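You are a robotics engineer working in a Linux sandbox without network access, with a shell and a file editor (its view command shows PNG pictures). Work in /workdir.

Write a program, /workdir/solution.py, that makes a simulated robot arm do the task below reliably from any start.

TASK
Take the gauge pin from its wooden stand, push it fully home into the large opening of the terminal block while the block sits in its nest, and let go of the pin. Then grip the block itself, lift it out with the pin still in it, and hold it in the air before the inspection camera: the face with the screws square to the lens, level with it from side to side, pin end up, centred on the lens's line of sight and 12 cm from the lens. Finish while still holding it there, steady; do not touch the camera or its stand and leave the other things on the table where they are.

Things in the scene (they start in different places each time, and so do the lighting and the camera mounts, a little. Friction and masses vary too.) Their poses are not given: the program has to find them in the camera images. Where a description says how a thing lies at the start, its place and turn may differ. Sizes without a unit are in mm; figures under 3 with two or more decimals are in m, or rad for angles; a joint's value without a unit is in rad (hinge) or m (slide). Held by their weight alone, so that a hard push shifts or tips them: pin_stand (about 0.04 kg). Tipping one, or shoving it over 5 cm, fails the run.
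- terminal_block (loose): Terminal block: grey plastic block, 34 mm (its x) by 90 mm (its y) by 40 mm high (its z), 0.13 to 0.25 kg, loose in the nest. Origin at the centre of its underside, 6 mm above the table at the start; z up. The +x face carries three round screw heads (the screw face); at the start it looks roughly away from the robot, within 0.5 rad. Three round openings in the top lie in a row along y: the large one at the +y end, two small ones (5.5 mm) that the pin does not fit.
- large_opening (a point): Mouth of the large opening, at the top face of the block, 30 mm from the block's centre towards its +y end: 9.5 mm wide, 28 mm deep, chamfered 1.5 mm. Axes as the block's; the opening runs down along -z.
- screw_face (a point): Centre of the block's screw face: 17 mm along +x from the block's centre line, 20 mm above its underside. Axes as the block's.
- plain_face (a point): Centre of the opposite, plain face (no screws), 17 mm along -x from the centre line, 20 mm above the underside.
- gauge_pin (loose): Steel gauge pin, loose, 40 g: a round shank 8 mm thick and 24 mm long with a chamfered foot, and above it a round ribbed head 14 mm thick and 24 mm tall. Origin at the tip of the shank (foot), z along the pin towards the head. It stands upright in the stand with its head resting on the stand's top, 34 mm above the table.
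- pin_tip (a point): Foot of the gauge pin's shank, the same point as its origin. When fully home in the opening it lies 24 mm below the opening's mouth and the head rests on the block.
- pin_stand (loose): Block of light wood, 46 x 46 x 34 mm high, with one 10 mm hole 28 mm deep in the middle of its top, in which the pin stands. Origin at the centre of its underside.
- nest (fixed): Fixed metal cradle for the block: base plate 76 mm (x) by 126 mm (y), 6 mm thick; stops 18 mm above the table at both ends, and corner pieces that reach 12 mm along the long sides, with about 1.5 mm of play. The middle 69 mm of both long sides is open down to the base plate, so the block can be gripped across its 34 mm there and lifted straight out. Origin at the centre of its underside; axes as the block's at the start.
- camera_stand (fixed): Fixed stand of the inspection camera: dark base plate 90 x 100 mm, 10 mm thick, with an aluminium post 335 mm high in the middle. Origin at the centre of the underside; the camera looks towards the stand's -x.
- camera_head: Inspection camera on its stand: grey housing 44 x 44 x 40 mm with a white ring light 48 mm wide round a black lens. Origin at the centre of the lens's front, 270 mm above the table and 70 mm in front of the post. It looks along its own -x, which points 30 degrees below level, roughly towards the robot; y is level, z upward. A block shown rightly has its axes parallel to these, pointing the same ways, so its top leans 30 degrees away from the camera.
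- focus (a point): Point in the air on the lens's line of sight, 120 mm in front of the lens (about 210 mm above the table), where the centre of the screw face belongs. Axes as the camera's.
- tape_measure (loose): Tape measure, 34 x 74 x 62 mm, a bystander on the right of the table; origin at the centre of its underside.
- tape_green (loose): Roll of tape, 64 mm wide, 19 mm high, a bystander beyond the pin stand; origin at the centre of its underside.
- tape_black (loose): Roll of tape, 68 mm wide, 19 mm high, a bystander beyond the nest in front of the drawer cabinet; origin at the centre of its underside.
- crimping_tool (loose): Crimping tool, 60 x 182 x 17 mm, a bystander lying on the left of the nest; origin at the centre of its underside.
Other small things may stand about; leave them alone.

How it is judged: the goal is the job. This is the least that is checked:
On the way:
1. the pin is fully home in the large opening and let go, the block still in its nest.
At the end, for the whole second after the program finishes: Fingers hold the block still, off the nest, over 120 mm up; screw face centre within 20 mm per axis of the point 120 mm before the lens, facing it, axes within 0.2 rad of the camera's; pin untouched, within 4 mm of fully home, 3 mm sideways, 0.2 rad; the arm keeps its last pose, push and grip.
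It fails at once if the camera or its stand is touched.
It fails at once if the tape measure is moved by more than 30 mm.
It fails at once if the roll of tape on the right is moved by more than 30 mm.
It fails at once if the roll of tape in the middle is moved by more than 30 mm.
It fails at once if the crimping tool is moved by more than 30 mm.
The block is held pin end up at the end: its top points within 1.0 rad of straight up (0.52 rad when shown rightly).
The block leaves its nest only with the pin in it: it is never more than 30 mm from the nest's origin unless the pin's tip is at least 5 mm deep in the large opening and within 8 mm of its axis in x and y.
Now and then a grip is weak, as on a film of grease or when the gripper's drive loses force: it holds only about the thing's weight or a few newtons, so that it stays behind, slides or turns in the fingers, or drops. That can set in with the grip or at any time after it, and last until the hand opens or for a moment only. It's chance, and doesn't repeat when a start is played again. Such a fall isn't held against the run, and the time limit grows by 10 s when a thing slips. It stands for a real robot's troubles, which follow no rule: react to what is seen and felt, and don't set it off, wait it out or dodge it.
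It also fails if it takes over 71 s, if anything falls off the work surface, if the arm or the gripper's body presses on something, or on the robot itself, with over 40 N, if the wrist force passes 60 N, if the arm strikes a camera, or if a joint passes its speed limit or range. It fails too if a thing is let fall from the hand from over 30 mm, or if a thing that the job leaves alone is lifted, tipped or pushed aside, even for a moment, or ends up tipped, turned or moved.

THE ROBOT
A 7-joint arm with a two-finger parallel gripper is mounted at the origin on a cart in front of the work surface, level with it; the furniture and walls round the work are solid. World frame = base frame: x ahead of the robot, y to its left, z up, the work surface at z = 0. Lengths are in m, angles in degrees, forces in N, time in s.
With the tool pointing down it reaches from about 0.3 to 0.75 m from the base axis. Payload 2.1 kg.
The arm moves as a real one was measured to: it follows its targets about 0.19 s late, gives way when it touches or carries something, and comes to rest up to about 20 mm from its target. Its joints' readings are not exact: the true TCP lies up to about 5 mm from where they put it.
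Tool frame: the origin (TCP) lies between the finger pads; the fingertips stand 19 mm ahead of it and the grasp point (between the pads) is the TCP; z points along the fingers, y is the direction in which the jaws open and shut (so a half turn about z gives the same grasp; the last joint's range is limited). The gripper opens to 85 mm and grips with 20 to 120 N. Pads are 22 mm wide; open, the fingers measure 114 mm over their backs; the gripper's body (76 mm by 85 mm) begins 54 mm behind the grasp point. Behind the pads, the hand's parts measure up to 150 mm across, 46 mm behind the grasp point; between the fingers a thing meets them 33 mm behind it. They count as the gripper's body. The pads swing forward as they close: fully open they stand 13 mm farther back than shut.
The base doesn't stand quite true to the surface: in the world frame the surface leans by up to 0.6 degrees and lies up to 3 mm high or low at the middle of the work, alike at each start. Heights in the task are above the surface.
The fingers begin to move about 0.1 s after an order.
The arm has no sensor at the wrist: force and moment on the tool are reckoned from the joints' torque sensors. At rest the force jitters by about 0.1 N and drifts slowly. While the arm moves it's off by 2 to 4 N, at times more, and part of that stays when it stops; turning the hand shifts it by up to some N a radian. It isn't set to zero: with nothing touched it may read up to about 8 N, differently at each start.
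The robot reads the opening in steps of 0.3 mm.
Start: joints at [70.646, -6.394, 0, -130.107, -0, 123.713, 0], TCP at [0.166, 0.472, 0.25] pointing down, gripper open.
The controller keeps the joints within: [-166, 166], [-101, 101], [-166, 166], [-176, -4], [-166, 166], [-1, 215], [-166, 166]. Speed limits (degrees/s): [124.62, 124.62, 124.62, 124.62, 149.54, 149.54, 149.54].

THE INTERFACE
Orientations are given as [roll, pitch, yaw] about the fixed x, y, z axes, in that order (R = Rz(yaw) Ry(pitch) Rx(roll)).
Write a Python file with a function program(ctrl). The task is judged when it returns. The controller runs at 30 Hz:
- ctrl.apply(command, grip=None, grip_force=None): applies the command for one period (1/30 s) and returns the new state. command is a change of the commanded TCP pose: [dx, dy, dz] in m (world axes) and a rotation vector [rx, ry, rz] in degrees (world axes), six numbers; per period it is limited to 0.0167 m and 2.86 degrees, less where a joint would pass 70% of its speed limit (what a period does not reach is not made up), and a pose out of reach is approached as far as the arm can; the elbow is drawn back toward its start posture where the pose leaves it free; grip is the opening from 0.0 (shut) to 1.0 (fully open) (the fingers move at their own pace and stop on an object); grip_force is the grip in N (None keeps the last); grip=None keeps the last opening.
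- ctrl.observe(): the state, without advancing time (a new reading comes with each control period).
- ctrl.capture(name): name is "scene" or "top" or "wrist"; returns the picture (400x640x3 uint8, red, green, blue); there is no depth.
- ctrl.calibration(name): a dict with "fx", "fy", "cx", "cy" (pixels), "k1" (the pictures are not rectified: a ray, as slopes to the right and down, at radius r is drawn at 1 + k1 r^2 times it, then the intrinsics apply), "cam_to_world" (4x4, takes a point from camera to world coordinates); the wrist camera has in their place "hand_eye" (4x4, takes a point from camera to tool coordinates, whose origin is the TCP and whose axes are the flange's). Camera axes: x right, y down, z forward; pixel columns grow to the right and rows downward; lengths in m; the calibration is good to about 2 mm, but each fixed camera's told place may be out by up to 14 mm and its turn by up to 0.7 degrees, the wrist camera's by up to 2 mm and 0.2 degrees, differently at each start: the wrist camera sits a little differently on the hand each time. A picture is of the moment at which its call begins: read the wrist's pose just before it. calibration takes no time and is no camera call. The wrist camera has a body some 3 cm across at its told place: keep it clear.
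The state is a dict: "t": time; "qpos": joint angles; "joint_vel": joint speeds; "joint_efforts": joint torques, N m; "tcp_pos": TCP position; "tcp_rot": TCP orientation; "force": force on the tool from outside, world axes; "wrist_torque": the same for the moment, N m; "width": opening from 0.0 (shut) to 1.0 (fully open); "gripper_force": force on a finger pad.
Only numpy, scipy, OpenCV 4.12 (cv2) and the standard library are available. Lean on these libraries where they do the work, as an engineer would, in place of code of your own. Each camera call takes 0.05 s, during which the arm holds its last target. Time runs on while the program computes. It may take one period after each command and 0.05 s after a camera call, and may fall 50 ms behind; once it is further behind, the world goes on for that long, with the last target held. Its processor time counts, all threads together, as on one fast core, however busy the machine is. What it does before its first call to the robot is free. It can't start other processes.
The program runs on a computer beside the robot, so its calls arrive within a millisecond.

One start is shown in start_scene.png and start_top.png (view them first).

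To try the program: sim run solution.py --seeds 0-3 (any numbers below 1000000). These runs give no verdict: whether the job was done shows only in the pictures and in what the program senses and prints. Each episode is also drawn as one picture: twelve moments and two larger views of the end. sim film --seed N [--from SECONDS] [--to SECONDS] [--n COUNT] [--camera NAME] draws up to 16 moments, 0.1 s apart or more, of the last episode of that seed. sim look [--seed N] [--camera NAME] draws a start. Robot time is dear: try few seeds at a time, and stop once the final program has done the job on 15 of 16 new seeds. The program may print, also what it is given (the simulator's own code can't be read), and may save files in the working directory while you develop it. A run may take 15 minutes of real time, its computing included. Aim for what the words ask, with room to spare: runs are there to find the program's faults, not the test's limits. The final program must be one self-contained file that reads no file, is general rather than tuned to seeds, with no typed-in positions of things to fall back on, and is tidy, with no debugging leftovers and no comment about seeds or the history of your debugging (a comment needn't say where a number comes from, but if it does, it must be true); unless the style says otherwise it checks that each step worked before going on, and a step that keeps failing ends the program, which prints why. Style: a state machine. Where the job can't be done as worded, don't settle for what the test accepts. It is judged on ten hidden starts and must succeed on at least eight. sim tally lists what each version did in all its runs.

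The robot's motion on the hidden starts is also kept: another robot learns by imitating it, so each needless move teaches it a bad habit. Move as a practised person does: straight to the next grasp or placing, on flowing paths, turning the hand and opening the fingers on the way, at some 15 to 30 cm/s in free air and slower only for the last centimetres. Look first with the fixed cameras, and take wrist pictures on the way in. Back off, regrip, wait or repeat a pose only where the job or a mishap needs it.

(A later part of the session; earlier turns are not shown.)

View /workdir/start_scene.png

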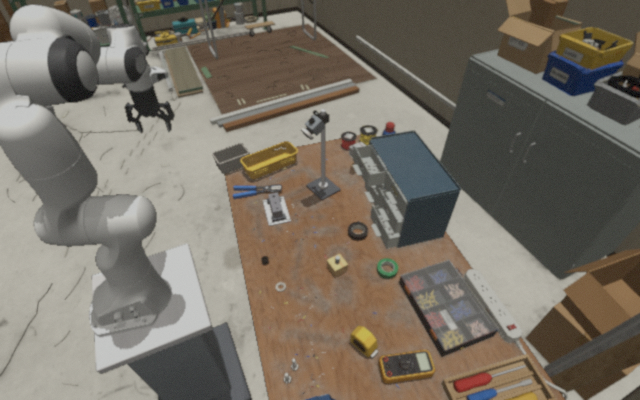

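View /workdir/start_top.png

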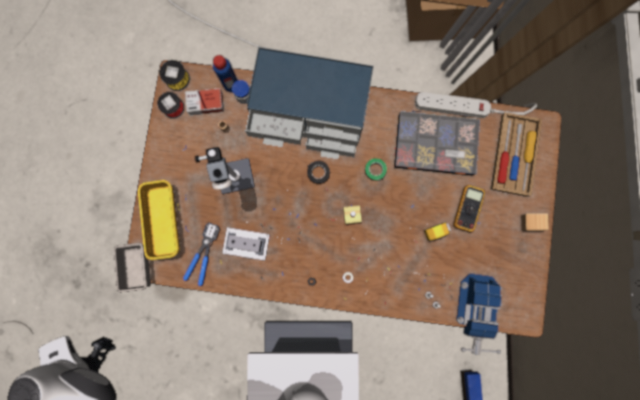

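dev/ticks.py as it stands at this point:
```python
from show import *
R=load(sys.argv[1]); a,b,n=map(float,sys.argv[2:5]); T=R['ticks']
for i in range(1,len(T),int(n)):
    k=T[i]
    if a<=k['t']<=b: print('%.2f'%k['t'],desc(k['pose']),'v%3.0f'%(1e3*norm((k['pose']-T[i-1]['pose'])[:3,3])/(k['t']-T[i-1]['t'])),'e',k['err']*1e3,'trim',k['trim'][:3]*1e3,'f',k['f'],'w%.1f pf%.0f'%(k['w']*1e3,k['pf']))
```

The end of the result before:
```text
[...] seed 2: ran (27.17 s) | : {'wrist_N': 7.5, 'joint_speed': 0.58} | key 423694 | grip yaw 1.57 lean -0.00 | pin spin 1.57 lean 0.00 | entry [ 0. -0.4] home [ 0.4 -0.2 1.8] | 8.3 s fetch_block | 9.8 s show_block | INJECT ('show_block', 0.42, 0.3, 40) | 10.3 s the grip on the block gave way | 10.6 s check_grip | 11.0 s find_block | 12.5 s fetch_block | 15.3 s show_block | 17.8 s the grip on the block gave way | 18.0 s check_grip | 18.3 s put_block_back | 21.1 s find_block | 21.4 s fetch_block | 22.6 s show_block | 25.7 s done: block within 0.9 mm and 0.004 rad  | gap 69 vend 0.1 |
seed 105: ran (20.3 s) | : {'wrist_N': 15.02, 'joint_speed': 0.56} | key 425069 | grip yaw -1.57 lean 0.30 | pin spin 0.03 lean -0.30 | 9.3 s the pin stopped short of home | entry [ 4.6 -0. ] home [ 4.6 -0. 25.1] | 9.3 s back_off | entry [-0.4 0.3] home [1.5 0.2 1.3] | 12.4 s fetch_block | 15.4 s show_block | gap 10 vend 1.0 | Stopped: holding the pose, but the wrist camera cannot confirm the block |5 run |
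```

```bash
cd /workdir/dev && python3 show.py 425069 2>/dev/null| awk '$2>7' ; python3 ticks.py 425069 8 9.4 3;  python3 ticks.py 425069 12.3 16.6 5; cd ..; sim film --seed 105 --from 12.4 --to 17.2 --n 9 --camera wrist
```

```text
20 7.22 PIN    0.94 ok   [ -11.9   -1.6   47.8 -180.   -17.5    0.1] [0.2 0.1 0.5]
21 7.53 PIN    0.94 ok   [ -11.9   -1.6   47.8 -180.   -17.6    0.1] [0.2 0.1 0.5]
21 7.53 FULL_NEST 0.90 ok T [530.9  89.3   0.6  -0.4  -0.3   1.6] [0.3 0.4 0.5]
22 7.85 PIN    0.97 ok   [ -12.    -1.6   47.7 -180.   -17.6    0. ] [0.2 0.1 0.5]
22 7.85 FULL_NEST 0.83 ok T [533.2  91.6   1.2  -0.4  -0.3   1.6] [0.2 0.2 0.4]
23 8.17 PIN    1.00 ok   [ -12.    -1.6   47.7 -180.   -17.6    0. ] [0.2 0.1 0.5]
23 8.17 FULL_NEST 0.77 ok T [535.3  92.9   1.5  -0.4  -0.3   1.8] [0.2 0.1 0.3]
23 8.17 BLOCK  0.89 ok T [ 0.   0.   6.   0.  -0.  -0.1] [0.1 0.2 0. ]
24 8.48 PIN    0.83 ok   [ -11.9   -1.6   47.7 -180.   -17.6    0. ] [0.2 0.1 0.5]
24 8.48 FULL_NEST 0.74 ok T [536.8  93.1   0.8  -0.4  -0.4   1.7] [0.2 0.1 0.3]
24 8.48 BLOCK  0.94 ok T [-0.  -0.   6.   0.  -0.  -0.1] [0.1 0.1 0. ]
25 9.83 PIN    0.72 ok   [ -11.9   -1.6   47.7 -180.   -17.6   -0. ] [0.2 0.1 0.5]
25 9.83 FULL_NEST 0.73 ok T [536.7  93.3   1.2  -0.3  -0.5   1.7] [0.2 0.1 0.3]
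25 9.83 BLOCK  0.93 ok T [-0.1 -0.1  6.  -0.  -0.  -0. ] [0.1 0.1 0. ]
26 12.38 FULL_NEST 0.65 ok T [537.5  93.7   2.1  -0.2  -0.5   1.8] [0.2 0.1 0.2]
26 12.38 BLOCK  0.93 ok T [ 0.1 -0.2  6.   0.  -0.  -0. ] [0.1 0.1 0. ]
26 12.38 PIN_HEAD 0.76 ok T [ 0.8 -0.1  0.1  0.   0.  -0. ] [0.3 0.1 0.2]
27 12.70 FULL_NEST 0.68 ok T [537.6  93.5   2.2  -0.1  -0.5   1.8] [0.2 0.1 0.2]
27 12.70 BLOCK  0.94 ok T [ 0.1 -0.2  6.   0.  -0.  -0. ] [0.1 0.1 0. ]
27 12.70 PIN_HEAD 0.74 ok T [ 0.8  0.1  0.1 -0.   0.  -0. ] [0.3 0.1 0.2]
28 13.02 FULL_NEST 0.73 ok T [537.9  92.4   2.2  -0.   -0.5   1.7] [0.2 0.1 0.3]
28 13.02 BLOCK  0.96 ok T [ 0.2 -0.1  6.   0.  -0.  -0. ] [0.1 0.1 0. ]
28 13.02 PIN_HEAD 0.68 ok T [ 0.7  0.2  0.  -0.   0.  -0. ] [0.3 0.1 0.2]
29 13.33 FULL_NEST 0.68 ok T [538.2  91.5   2.5   0.1  -0.4   1.6] [0.2 0.1 0.4]
29 13.33 BLOCK  0.87 ok T [ 0.4 -0.2  6.   0.  -0.   0.1] [0.1 0.1 0. ]
29 13.33 PIN_HEAD 0.68 ok T [ 0.3  0.1 -0.  -0.  -0.  -0. ] [0.2 0.2 0.2]
30 13.65 FULL_NEST 0.61 ok T [537.5  90.3   4.5   0.   -0.4   1.4] [0.1 0.1 0.4]
30 13.65 BLOCK  0.73 ok T [ 0.6 -0.1  6.   0.  -0.  -0.6] [0.1 0.1 0. ]
30 13.65 PIN_HEAD 0.66 ok T [-0.1  0.5 -0.  -0.  -0.  -0. ] [0.2 0.2 0.2]
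31 13.97 FULL_NEST 0.64 ok T [537.3  89.4   5.7   0.   -0.3   1.4] [0.1 0.1 0.4]
31 13.97 BLOCK  0.58 -- T [0. 0. 6. 0. 0. 0.] [0.7 0.3 0. ]
31 13.97 PIN_HEAD 0.72 ok T [ 0.1  0.6 -0.  -0.  -0.  -0. ] [0.2 0.2 0.2]
32 14.28 FULL_NEST 0.61 ok T [538.3  88.    4.8   0.   -0.2   1.5] [0.1 0.1 0.5]
32 14.28 BLOCK  0.65 ok T [ 0.1  0.   6.   0.  -0.   0.1] [0.1 0.1 0. ]
32 14.28 PIN_HEAD 0.70 ok T [ 0.3  0.3 -0.  -0.  -0.  -0. ] [0.1 0.2 0.2]
33 14.60 FULL_NEST 0.69 ok T [538.1  87.1   0.8   0.   -0.2   1.6] [0.1 0.1 0.4]
33 14.60 BLOCK  0.92 ok T [ 0.1  0.1  6.  -0.   0.  -0.1] [0.1 0.1 0. ]
33 14.60 PIN_HEAD 0.88 ok T [ 0.2 -0.9 -0.   0.  -0.   0. ] [0.1 0.1 0.2]
34 14.92 FULL_NEST 0.75 ok T [538.   87.3   0.   -0.   -0.1   1.6] [0.1 0.1 0.5]
34 14.92 BLOCK  0.92 ok T [ 0.1  0.1  6.  -0.   0.  -0.1] [0.1 0.1 0. ]
34 14.92 PIN_HEAD 0.86 ok T [ 0.4  0.2 -0.  -0.  -0.   0. ] [0.1 0.1 0.2]
35 15.43 POST   0.80 ok T [647.3 184.2  -2.3  -0.5  -0.1  23.7] [0.2 0.1 0.3]
35 15.43 BLOCK  0.97 ok T [ 11.   -1.6  38.5 162.5   0.1 -90.4] [0.3 0.3 0.5]
36 15.75 POST   0.84 ok T [647.5 184.2  -2.2  -0.5  -0.1  23.7] [0.2 0.1 0.3]
36 15.75 BLOCK  0.97 ok   [ 10.9  -1.6  38.7 162.4   0.1 -90.4] [0.3 0.2 0.5]
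37 16.07 POST   0.90 ok T [648.  184.3  -1.2  -0.6   0.   23.8] [0.2 0.1 0.4]
37 16.07 BLOCK  0.62 --   [ 10.9  -1.6  38.7 162.4   0.1 -90.4] [0.3 0.3 0.5]
38 16.38 POST   0.93 ok T [648.8 183.9  -1.8  -0.7   0.1  23.8] [0.5 0.2 0.7]
38 16.38 BLOCK  0.68 ok   [ 10.8  -1.6  38.5 162.4   0.1 -90.3] [0.3 0.2 0.5]
39 16.70 POST   0.92 ok T [649.1 184.   -1.6  -0.7   0.2  23.8] [0.5 0.2 0.7]
39 16.70 BLOCK  0.62 --   [ 10.8  -1.6  38.5 162.4   0.1 -90.3] [0.3 0.3 0.5]
40 17.02 POST   0.89 ok T [647.7 182.7  -0.7  -0.7   0.4  23.7] [0.6 0.3 0.5]
40 17.02 BLOCK  0.71 ok   [ 10.8  -1.7  38.6 162.4   0.1 -90.4] [0.3 0.2 0.5]
41 17.33 POST   0.81 ok T [648.2 182.1  -1.2  -0.7   0.4  23.7] [0.7 0.3 0.6]
41 17.33 BLOCK  0.71 ok   [ 10.9  -1.7  38.6 162.4   0.1 -90.4] [0.3 0.2 0.5]
42 17.65 POST   0.81 ok T [648.7 182.   -1.7  -0.7   0.4  23.8] [0.6 0.3 0.5]
42 17.65 BLOCK  0.65 --   [ 10.9  -1.7  38.6 162.4   0.1 -90.4] [0.3 0.2 0.5]
43 17.97 POST   0.84 ok T [648.9 182.   -1.9  -0.7   0.5  23.8] [0.5 0.2 0.4]
43 17.97 BLOCK  0.59 --   [ 10.9  -1.7  38.6 162.4   0.1 -90.4] [0.3 0.3 0.6]
44 18.28 POST   0.83 ok T [648.7 182.1  -1.8  -0.7   0.5  23.8] [0.5 0.2 0.4]
44 18.28 BLOCK  0.59 --   [ 10.9  -1.7  38.6 162.4   0.1 -90.4] [0.3 0.3 0.6]
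45 18.63 POST   0.86 ok T [648.9 182.2  -1.9  -0.7   0.5  23.8] [0.5 0.2 0.4]
45 18.63 BLOCK  0.59 --   [ 10.9  -1.7  38.6 162.4   0.1 -90.4] [0.3 0.3 0.6]
45 18.63 PIN_HEAD 0.78 ok T [-1.1 -2.   0.   0.  -0.   0. ] [0.1 0.1 0.2]
46 18.88 POST   0.81 ok T [649.2 182.3  -2.1  -0.7   0.5  23.8] [0.5 0.2 0.4]
46 18.88 BLOCK  0.62 --   [ 10.9  -1.7  38.6 162.4   0.1 -90.4] [0.4 0.3 0.7]
46 18.88 PIN_HEAD 0.74 ok T [-1.1 -2.   0.   0.  -0.   0. ] [0.1 0.1 0.2]
8.07 [531.4  42.8 135.1 179.4 -17.9   3.9] v241 e [-0.6  0.7 -0.2  0.6  0.9 -7.4] trim [ 6.7 -9.4  1. ] f [ 0.5 -0.3  2.5] w11.4 pf59
8.17 [529.1  65.4 133.8 179.2 -17.9   3.8] v221 e [ 1.3  2.2  0.3  4.7  1.8 -7. ] trim [ 6.7 -9.2  1. ] f [ 1.1 -0.8  2.1] w11.4 pf59
8.32 [529.2  92.9 130.1 179.7 -17.9   3.6] v147 e [ 1.6 -0.2  1.1 -0.8  1.1 -2.8] trim [ 7.  -9.2  1.1] f [ 1.2 -1.6  2.4] w11.4 pf59
8.42 [530.8 104.3 126.4 179.5 -17.8   3.7] v113 e [-0.1  0.5  1.1 -1.   0.1 -4.3] trim [ 7.1 -9.2  1.3] f [ 1.5 -0.4  2. ] w11.4 pf59
8.57 [530.6 116.6 117.6 179.4 -17.5   3.5] v 97 e [-0.1  1.8  2.7  2.9 -6.   1.1] trim [ 7.  -8.8  1.8] f [3.4 0.3 1.6] w11.4 pf59
8.67 [530.7 121.  112.  179.5 -17.5   3.5] v 60 e [ 0.4  0.7  2.4  1.2 -8.1  1.8] trim [ 7.1 -8.4  2.5] f [2.9 0.  2.2] w11.4 pf58
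8.77 [531.7 121.  106.7 179.4 -17.8   3.5] v 55 e [-0.   0.   1.2  1.8 -4.   0.5] trim [ 7.1 -8.4  3.2] f [ 2.4 -0.5  2. ] w11.4 pf58
8.87 [532.  119.2 101.6 179.4 -17.9   3.3] v 51 e [-0.1  1.8  1.3  2.5 -2.4  2.8] trim [ 7.  -7.9  3.7] f [2.6 0.5 2.9] w11.4 pf58
8.97 [532.3 118.8  97.8 179.5 -17.9   3.3] v 33 e [-0.   2.9  1.6  1.7 -2.4  3.2] trim [ 7.  -6.9  4.3] f [2.7 0.8 3.7] w11.4 pf59
9.07 [533.7 120.   97.4 179.5 -18.3   3.4] v 19 e [-0.9  2.  -0.4  0.5  2.5  1.3] trim [ 6.9 -6.   4.6] f [ 1.9 -0.8  6.1] w11.4 pf59
9.17 [534.4 121.1  97.1 179.5 -18.5   3.4] v 11 e [-1.8  0.8 -3.9  0.2  6.4  1.1] trim [ 6.2 -5.4  3.7] f [ 1.1 -1.   9.9] w11.4 pf59
9.27 [535.3 121.6  96.8 179.6 -18.7   3.4] v 12 e [-2.5  0.2 -7.1 -0.7 10.2  0.7] trim [ 5.2 -5.3  2.4] f [ 0.  -1.4 13.4] w11.4 pf60
9.37 [536.3 121.9  96.7 179.7 -19.    3.4] v  8 e [0. 0. 0. 0. 0. 0.] trim [ 7.  -6.9  4.3] f [-0.2 -0.9 17.2] w11.4 pf60
12.47 [534.3 121.9  74.  179.6 -18.5   3.5] v  5 e [-0.8  0.2 -0.4 -0.2  2.2  0.2] trim [ 8.4 -4.6  3.3] f [ 2.6 -0.3  2.5] w41.9 pf0
12.63 [534.8 122.1  75.  179.6 -18.6   3.4] v 24 e [-1.1 -0.  -0.6 -0.3  3.   0.1] trim [ 7.8 -4.5  3. ] f [ 2.2 -0.6  1. ] w56.0 pf0
12.85 [536.  119.6  81.9 179.5 -17.2   0. ] v 31 e [-1.7  1.5  1.2  1.5  0.8  6.9] trim [ 6.4 -3.8  3.1] f [ 3.5 -0.3  1.1] w56.0 pf0
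13.02 [535.1 117.2  83.7 179.9 -13.7  -8.4] v 26 e [ -0.8  -1.3  -0.8   2.   12.4 -34.2] trim [ 5.1 -4.3  3.1] f [ 3.1 -1.   1. ] w56.0 pf0
13.23 [ 536.2  112.9   84.6 -179.9   -8.9  -20.8] v 24 e [ -0.4  -0.9  -3.6   0.6   3.3 -13.9] trim [ 5.3 -5.2  1. ] f [ 2.9 -0.5  2.7] w56.0 pf0
13.45 [536.9 109.3  78.  180.   -4.9 -31. ] v 32 e [-0.6 -0.7  1.7  1.  -2.8 -0.8] trim [ 4.7 -5.7  0.3] f [ 2.6 -2.2  2.9] w56.0 pf0
13.62 [ 537.   106.2   76.6 -180.    -1.8  -39.2] v 25 e [ -0.9  -0.9   3.   13.6  11.3 -40.5] trim [ 3.6 -6.5  2.4] f [ 2.7 -1.   2.8] w56.0 pf0
13.83 [ 537.6   97.6   81.  -179.9    3.2  -51.9] v 56 e [ 0.1  3.4 -1.6  0.4 -4.4  4.1] trim [ 3.9 -5.6  2.7] f [ 2.1 -2.3  1.1] w56.0 pf0
14.05 [ 536.5   99.4   79.3 -179.8    6.   -59.5] v 47 e [-0.2  1.9 -0.8 -7.3 -4.9 20.6] trim [ 3.  -3.3  0.9] f [ 1.7 -3.3  3.2] w56.0 pf0
14.22 [ 535.2  100.2   77.1 -179.9    8.6  -66.6] v 16 e [  2.   -3.5   2.   10.2   0.6 -24. ] trim [ 4.2 -4.6  1.9] f [ 1.7 -1.6  3.2] w56.0 pf0
14.43 [ 539.5   88.9   77.8 -179.8   14.1  -80.2] v 74 e [-2.   1.7 -0.5 -5.1 -0.3  3.2] trim [ 4.4 -5.5  2.5] f [ 2.1 -4.2  1.5] w56.0 pf0
14.60 [ 539.    86.2   70.5 -180.    17.2  -87.5] v 74 e [ -1.3   3.8  -0.5  -0.8  -3.7 -17.8] trim [ 3.7 -4.3  2.2] f [ 0.  -5.4  2.4] w56.0 pf0
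14.82 [537.8  89.4  53.9 179.8  17.7 -89.7] v 71 e [ -0.1  -0.9   1.4 -10.2  -6.9  20.6] trim [ 3.5 -4.3  2.5] f [-0.4 -4.1  0.9] w56.0 pf0
15.03 [537.9  89.   45.8 179.9  17.4 -89.7] v 12 e [ 0.4 -1.5 -0.2 -3.8 -5.5 19.8] trim [ 4.  -5.7  3.3] f [ 0.1 -3.7  1.2] w56.0 pf0
15.20 [ 538.    87.8   45.6 -180.    17.1  -89.1] v  2 e [ 0.  -0.2 -1.2  1.7 -2.5 12.2] trim [ 4.1 -5.9  3.3] f [ 0.5 -3.5  1. ] w52.4 pf0
15.37 [536.5  88.2  46.5 179.9  17.2 -88.9] v 28 e [ 1.6 -0.6 -1.4  0.1 -5.9  6.8] trim [ 4.1 -5.9  3.3] f [-1.5 -3.9 -0.2] w31.8 pf94
15.58 [536.5  87.8  46.  179.9  17.3 -88.9] v  0 e [ 1.5 -0.1 -1.9 -1.1 -4.1  5.4] trim [ 4.8 -6.   2.4] f [-1.3 -3.8  2.2] w31.8 pf95
15.75 [536.6  87.4  47.1 179.9  17.2 -88.8] v 20 e [ 1.5  0.1 -1.2 -0.3 -4.   3.6] trim [ 5.1 -6.   2. ] f [-0.2 -1.9 -3.7] w31.8 pf94
15.97 [ 537.6   87.4   68.3 -179.    16.9  -88. ] v178 e [0.8 0.8 4.7 3.6 3.1 2.6] trim [ 5.3 -6.   2.2] f [ 1.2 -4.1 -4.1] w31.8 pf94
16.18 [ 526.6   93.8  123.3 -172.2   17.1  -81.7] v238 e [ -2.2  -0.1 -10.4  -6.9  -0.4  21. ] trim [ 5.1 -5.9  2. ] f [ 1.7 -5.7  1.1] w31.8 pf94
16.35 [ 510.9   97.2  140.7 -165.9   16.7  -75.4] v 94 e [  2.   -1.7 -10.7  -7.8 -17.3  33.8] trim [ 5.3 -6.3  0.7] f [ 1.8 -4.2 -0.1] w31.8 pf94
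16.57 [ 501.8   93.7  141.9 -161.4   15.6  -69.8] v 21 e [  3.7   3.6   5.2   7.8 -23.7  24.1] trim [ 6.3 -6.   0.6] f [ 2.8 -4.3 -1.3] w31.8 pf94
picture: /workdir/pics/part_8_105.png
```

View /workdir/pics/part_8_105.png

```bash
cd /workdir/dev && cat show.py | head -30; python3 - <<'E'
from show import *
R=load('425069'); post=R['post']
N=[f for f in R['fits'] if f['name']=='FULL_NEST' and f['ok']][-1]['pose']; B=N@BLOCK_IN_NEST; H=B@PIN_IN_BLOCK
print('block grips')
for side in (1,-1):
    print(side,[ (round(l,2),round(1e3*min(clearance(t,post) for t in column_over(B@block_grip(side,l)))),round(joint_margin(B@block_grip(side,l)),2),round(joint_margin(post@BLOCK_SHOWN@block_grip(side,l)),2)) for l in np.arange(-2,4)*.15])
G=B@block_grip(-1,.3)
for spin in -np.pi/2+span(1.6,.4):
    row=[]
    for lean in span(.6,.15):
        t=H@turn('z',spin)@pin_grip(lean); w=twist_to(G,t)
        row.append('%3.0f/%3.0f/%5.2f'%(1e3*min(clearance(x,post) for x in column_over(t)),1e3*clearance(shift(z=.02)@moved(t,w/2),post),joint_margin(t)))
    print('%5.2f'%spin,' '.join(row))
E
```

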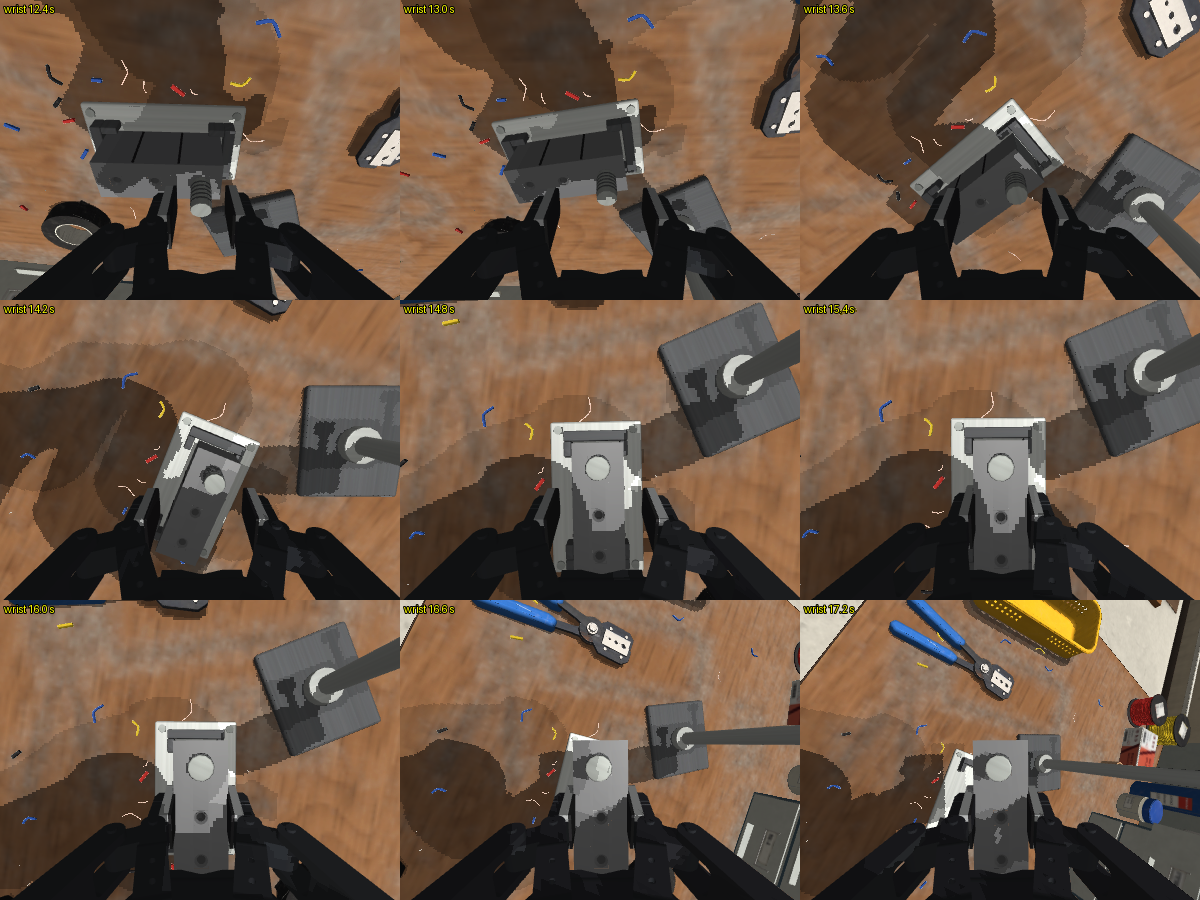

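```text
import sys,pickle; sys.path.insert(0,'/workdir')
import solution as S
from solution import *
np.set_printoptions(precision=1,suppress=True,linewidth=200)
def load(k):
    R=pickle.load(open(f'/workdir/dev/rec/{k}.pkl','rb'))
    if 'n' in R: R['pics']=sum([pickle.load(open(f'/workdir/dev/rec/{k}_{i}.pkl','rb')) for i in range(0,R['n'],40)],[])
    return R
def mkview(p):
    n,st,im,cal=p
    if n!='wrist': return View(im,cal)
    T=shift(*st['tcp_pos'])@turn('xyz',np.radians(st['tcp_rot']))
    return View(im,cal,T,hand_solids(T,st['width']*.085))
def desc(T): return np.r_[T[:3,3]*1e3,Rotation.from_matrix(T[:3,:3]).as_euler('xyz',degrees=True)]
if __name__=='__main__':
    R=load(sys.argv[1])
    if len(sys.argv)==2:
        for f in R['fits']:
            if f['sup'] is not None: print(f['pic'],'%.2f'%R['pics'][f['pic']][1]['t'],f['name'].ljust(6),'%.2f'%f['sup'],'ok' if f['ok'] else '--','T' if f['tries'] else ' ',desc(f['pose']),np.sqrt(np.diag(f['cov']))[:3]*1e3)
    else:
        Z=float(sys.argv[2]); ims=[]
        for i in map(int,sys.argv[3:]):
            i%=len(R['pics']); v=mkview(R['pics'][i]); x0,y0=(0,0) if Z==1 else (320-320/Z,min(240-200/Z,400-400/Z))
            M=np.array([[Z,0,-x0*Z],[0,Z,-y0*Z]]); im=cv2.warpAffine(R['pics'][i][2][...,::-1].copy(),M,(640,400),flags=cv2.INTER_CUBIC)
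            im=(255*(im/255)**.8).astype('u1')
            for f in R['fits']:
                if f['pic']==i and f['name']:
                    e=v.edges_of(getattr(S,f['name']),f['parent']@f['pose'],f['solids'])
                    for p in v.project(e[:,:3]): cv2.circle(im,tuple(((p-[x0,y0])*Z*8).astype(int)),5,(0,255,0) if f['ok'] else (0,0,255),-1,cv2.LINE_AA,3)
            cv2.putText(im,'%d t=%.1f'%(i,R['pics'][i][1]['t']),(5,18),0,.6,(255,255,0),2); ims.append(im)
block grips
1 [(np.float64(-0.3), -26, np.float64(0.91), np.float64(0.32)), (np.float64(-0.15), -28, np.float64(0.86), np.float64(0.25)), (np.float64(0.0), -23, np.float64(0.83), np.float64(0.27)), (np.float64(0.15), -8, np.float64(0.83), np.float64(0.35)), (np.float64(0.3), 16, np.float64(0.84), np.float64(0.18)), (np.float64(0.45), 34, np.float64(0.7), np.float64(0.06))]
-1 [(np.float64(-0.3), -14, np.float64(0.73), np.float64(0.32)), (np.float64(-0.15), -3, np.float64(0.86), np.float64(0.25)), (np.float64(0.0), 17, np.float64(0.83), np.float64(0.27)), (np.float64(0.15), 30, np.float64(0.83), np.float64(0.35)), (np.float64(0.3), 34, np.float64(0.84), np.float64(0.42)), (np.float64(0.45), 34, np.float64(0.87), np.float64(0.49))]
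-3.17 -36/-11/-0.11 -34/ -1/-0.10 -30/ 12/-0.09 -24/ 15/-0.07  -6/ 14/-0.03  -6/ 15/ 0.06  -3/ 20/ 0.34  11/ 28/ 0.64  29/ 37/ 0.64
-2.77 -54/-26/-0.13 -60/-10/-0.13 -56/  6/-0.12 -33/ 14/-0.10 -22/ 15/-0.06 -24/ 17/ 0.01  -9/ 22/ 0.27   9/ 30/ 0.62  30/ 39/ 0.55
-2.37 -55/-30/ 0.10 -60/-13/ 0.12 -54/  4/ 0.16 -33/ 19/ 0.23 -21/ 19/ 0.34 -20/ 21/ 0.54  -6/ 26/ 0.67   9/ 33/ 0.68  30/ 41/ 0.69
-1.97 -18/-23/ 0.31 -31/-10/ 0.36 -38/  5/ 0.44 -26/ 20/ 0.56  -7/ 28/ 0.74  -8/ 28/ 0.78   0/ 31/ 0.74  12/ 36/ 0.74  29/ 42/ 0.74
-1.57   9/ -8/ 0.48  -3/ -1/ 0.58 -12/  9/ 0.72 -13/ 21/ 0.88  -0/ 33/ 0.84  14/ 37/ 0.83  12/ 37/ 0.84  17/ 40/ 0.86  28/ 42/ 0.89
-1.17  36/  8/ 0.62  22/ 10/ 0.79  11/ 15/ 0.83   0/ 23/ 0.83  -0/ 32/ 0.84  12/ 42/ 0.89  25/ 44/ 0.94  23/ 43/ 1.01  25/ 43/ 1.09
-0.77  58/ 26/ 0.71  43/ 23/ 0.73  28/ 23/ 0.74  13/ 25/ 0.77  -0/ 30/ 0.84  -1/ 37/ 0.94   9/ 45/ 1.05  11/ 39/ 1.17   7/ 36/ 1.17
-0.37  72/ 43/ 0.69  59/ 35/ 0.67  40/ 30/ 0.67  23/ 28/ 0.73  -0/ 28/ 0.84 -14/ 31/ 0.98  -9/ 37/ 1.13  -3/ 32/ 1.19 -23/ 24/ 1.07
 0.03  63/ 58/ 0.43  62/ 48/ 0.61  45/ 38/ 0.60  28/ 31/ 0.71  -0/ 26/ 0.84 -26/ 24/ 1.00 -34/ 27/ 1.17 -28/ 24/ 1.16 -34/ 13/ 1.02
```

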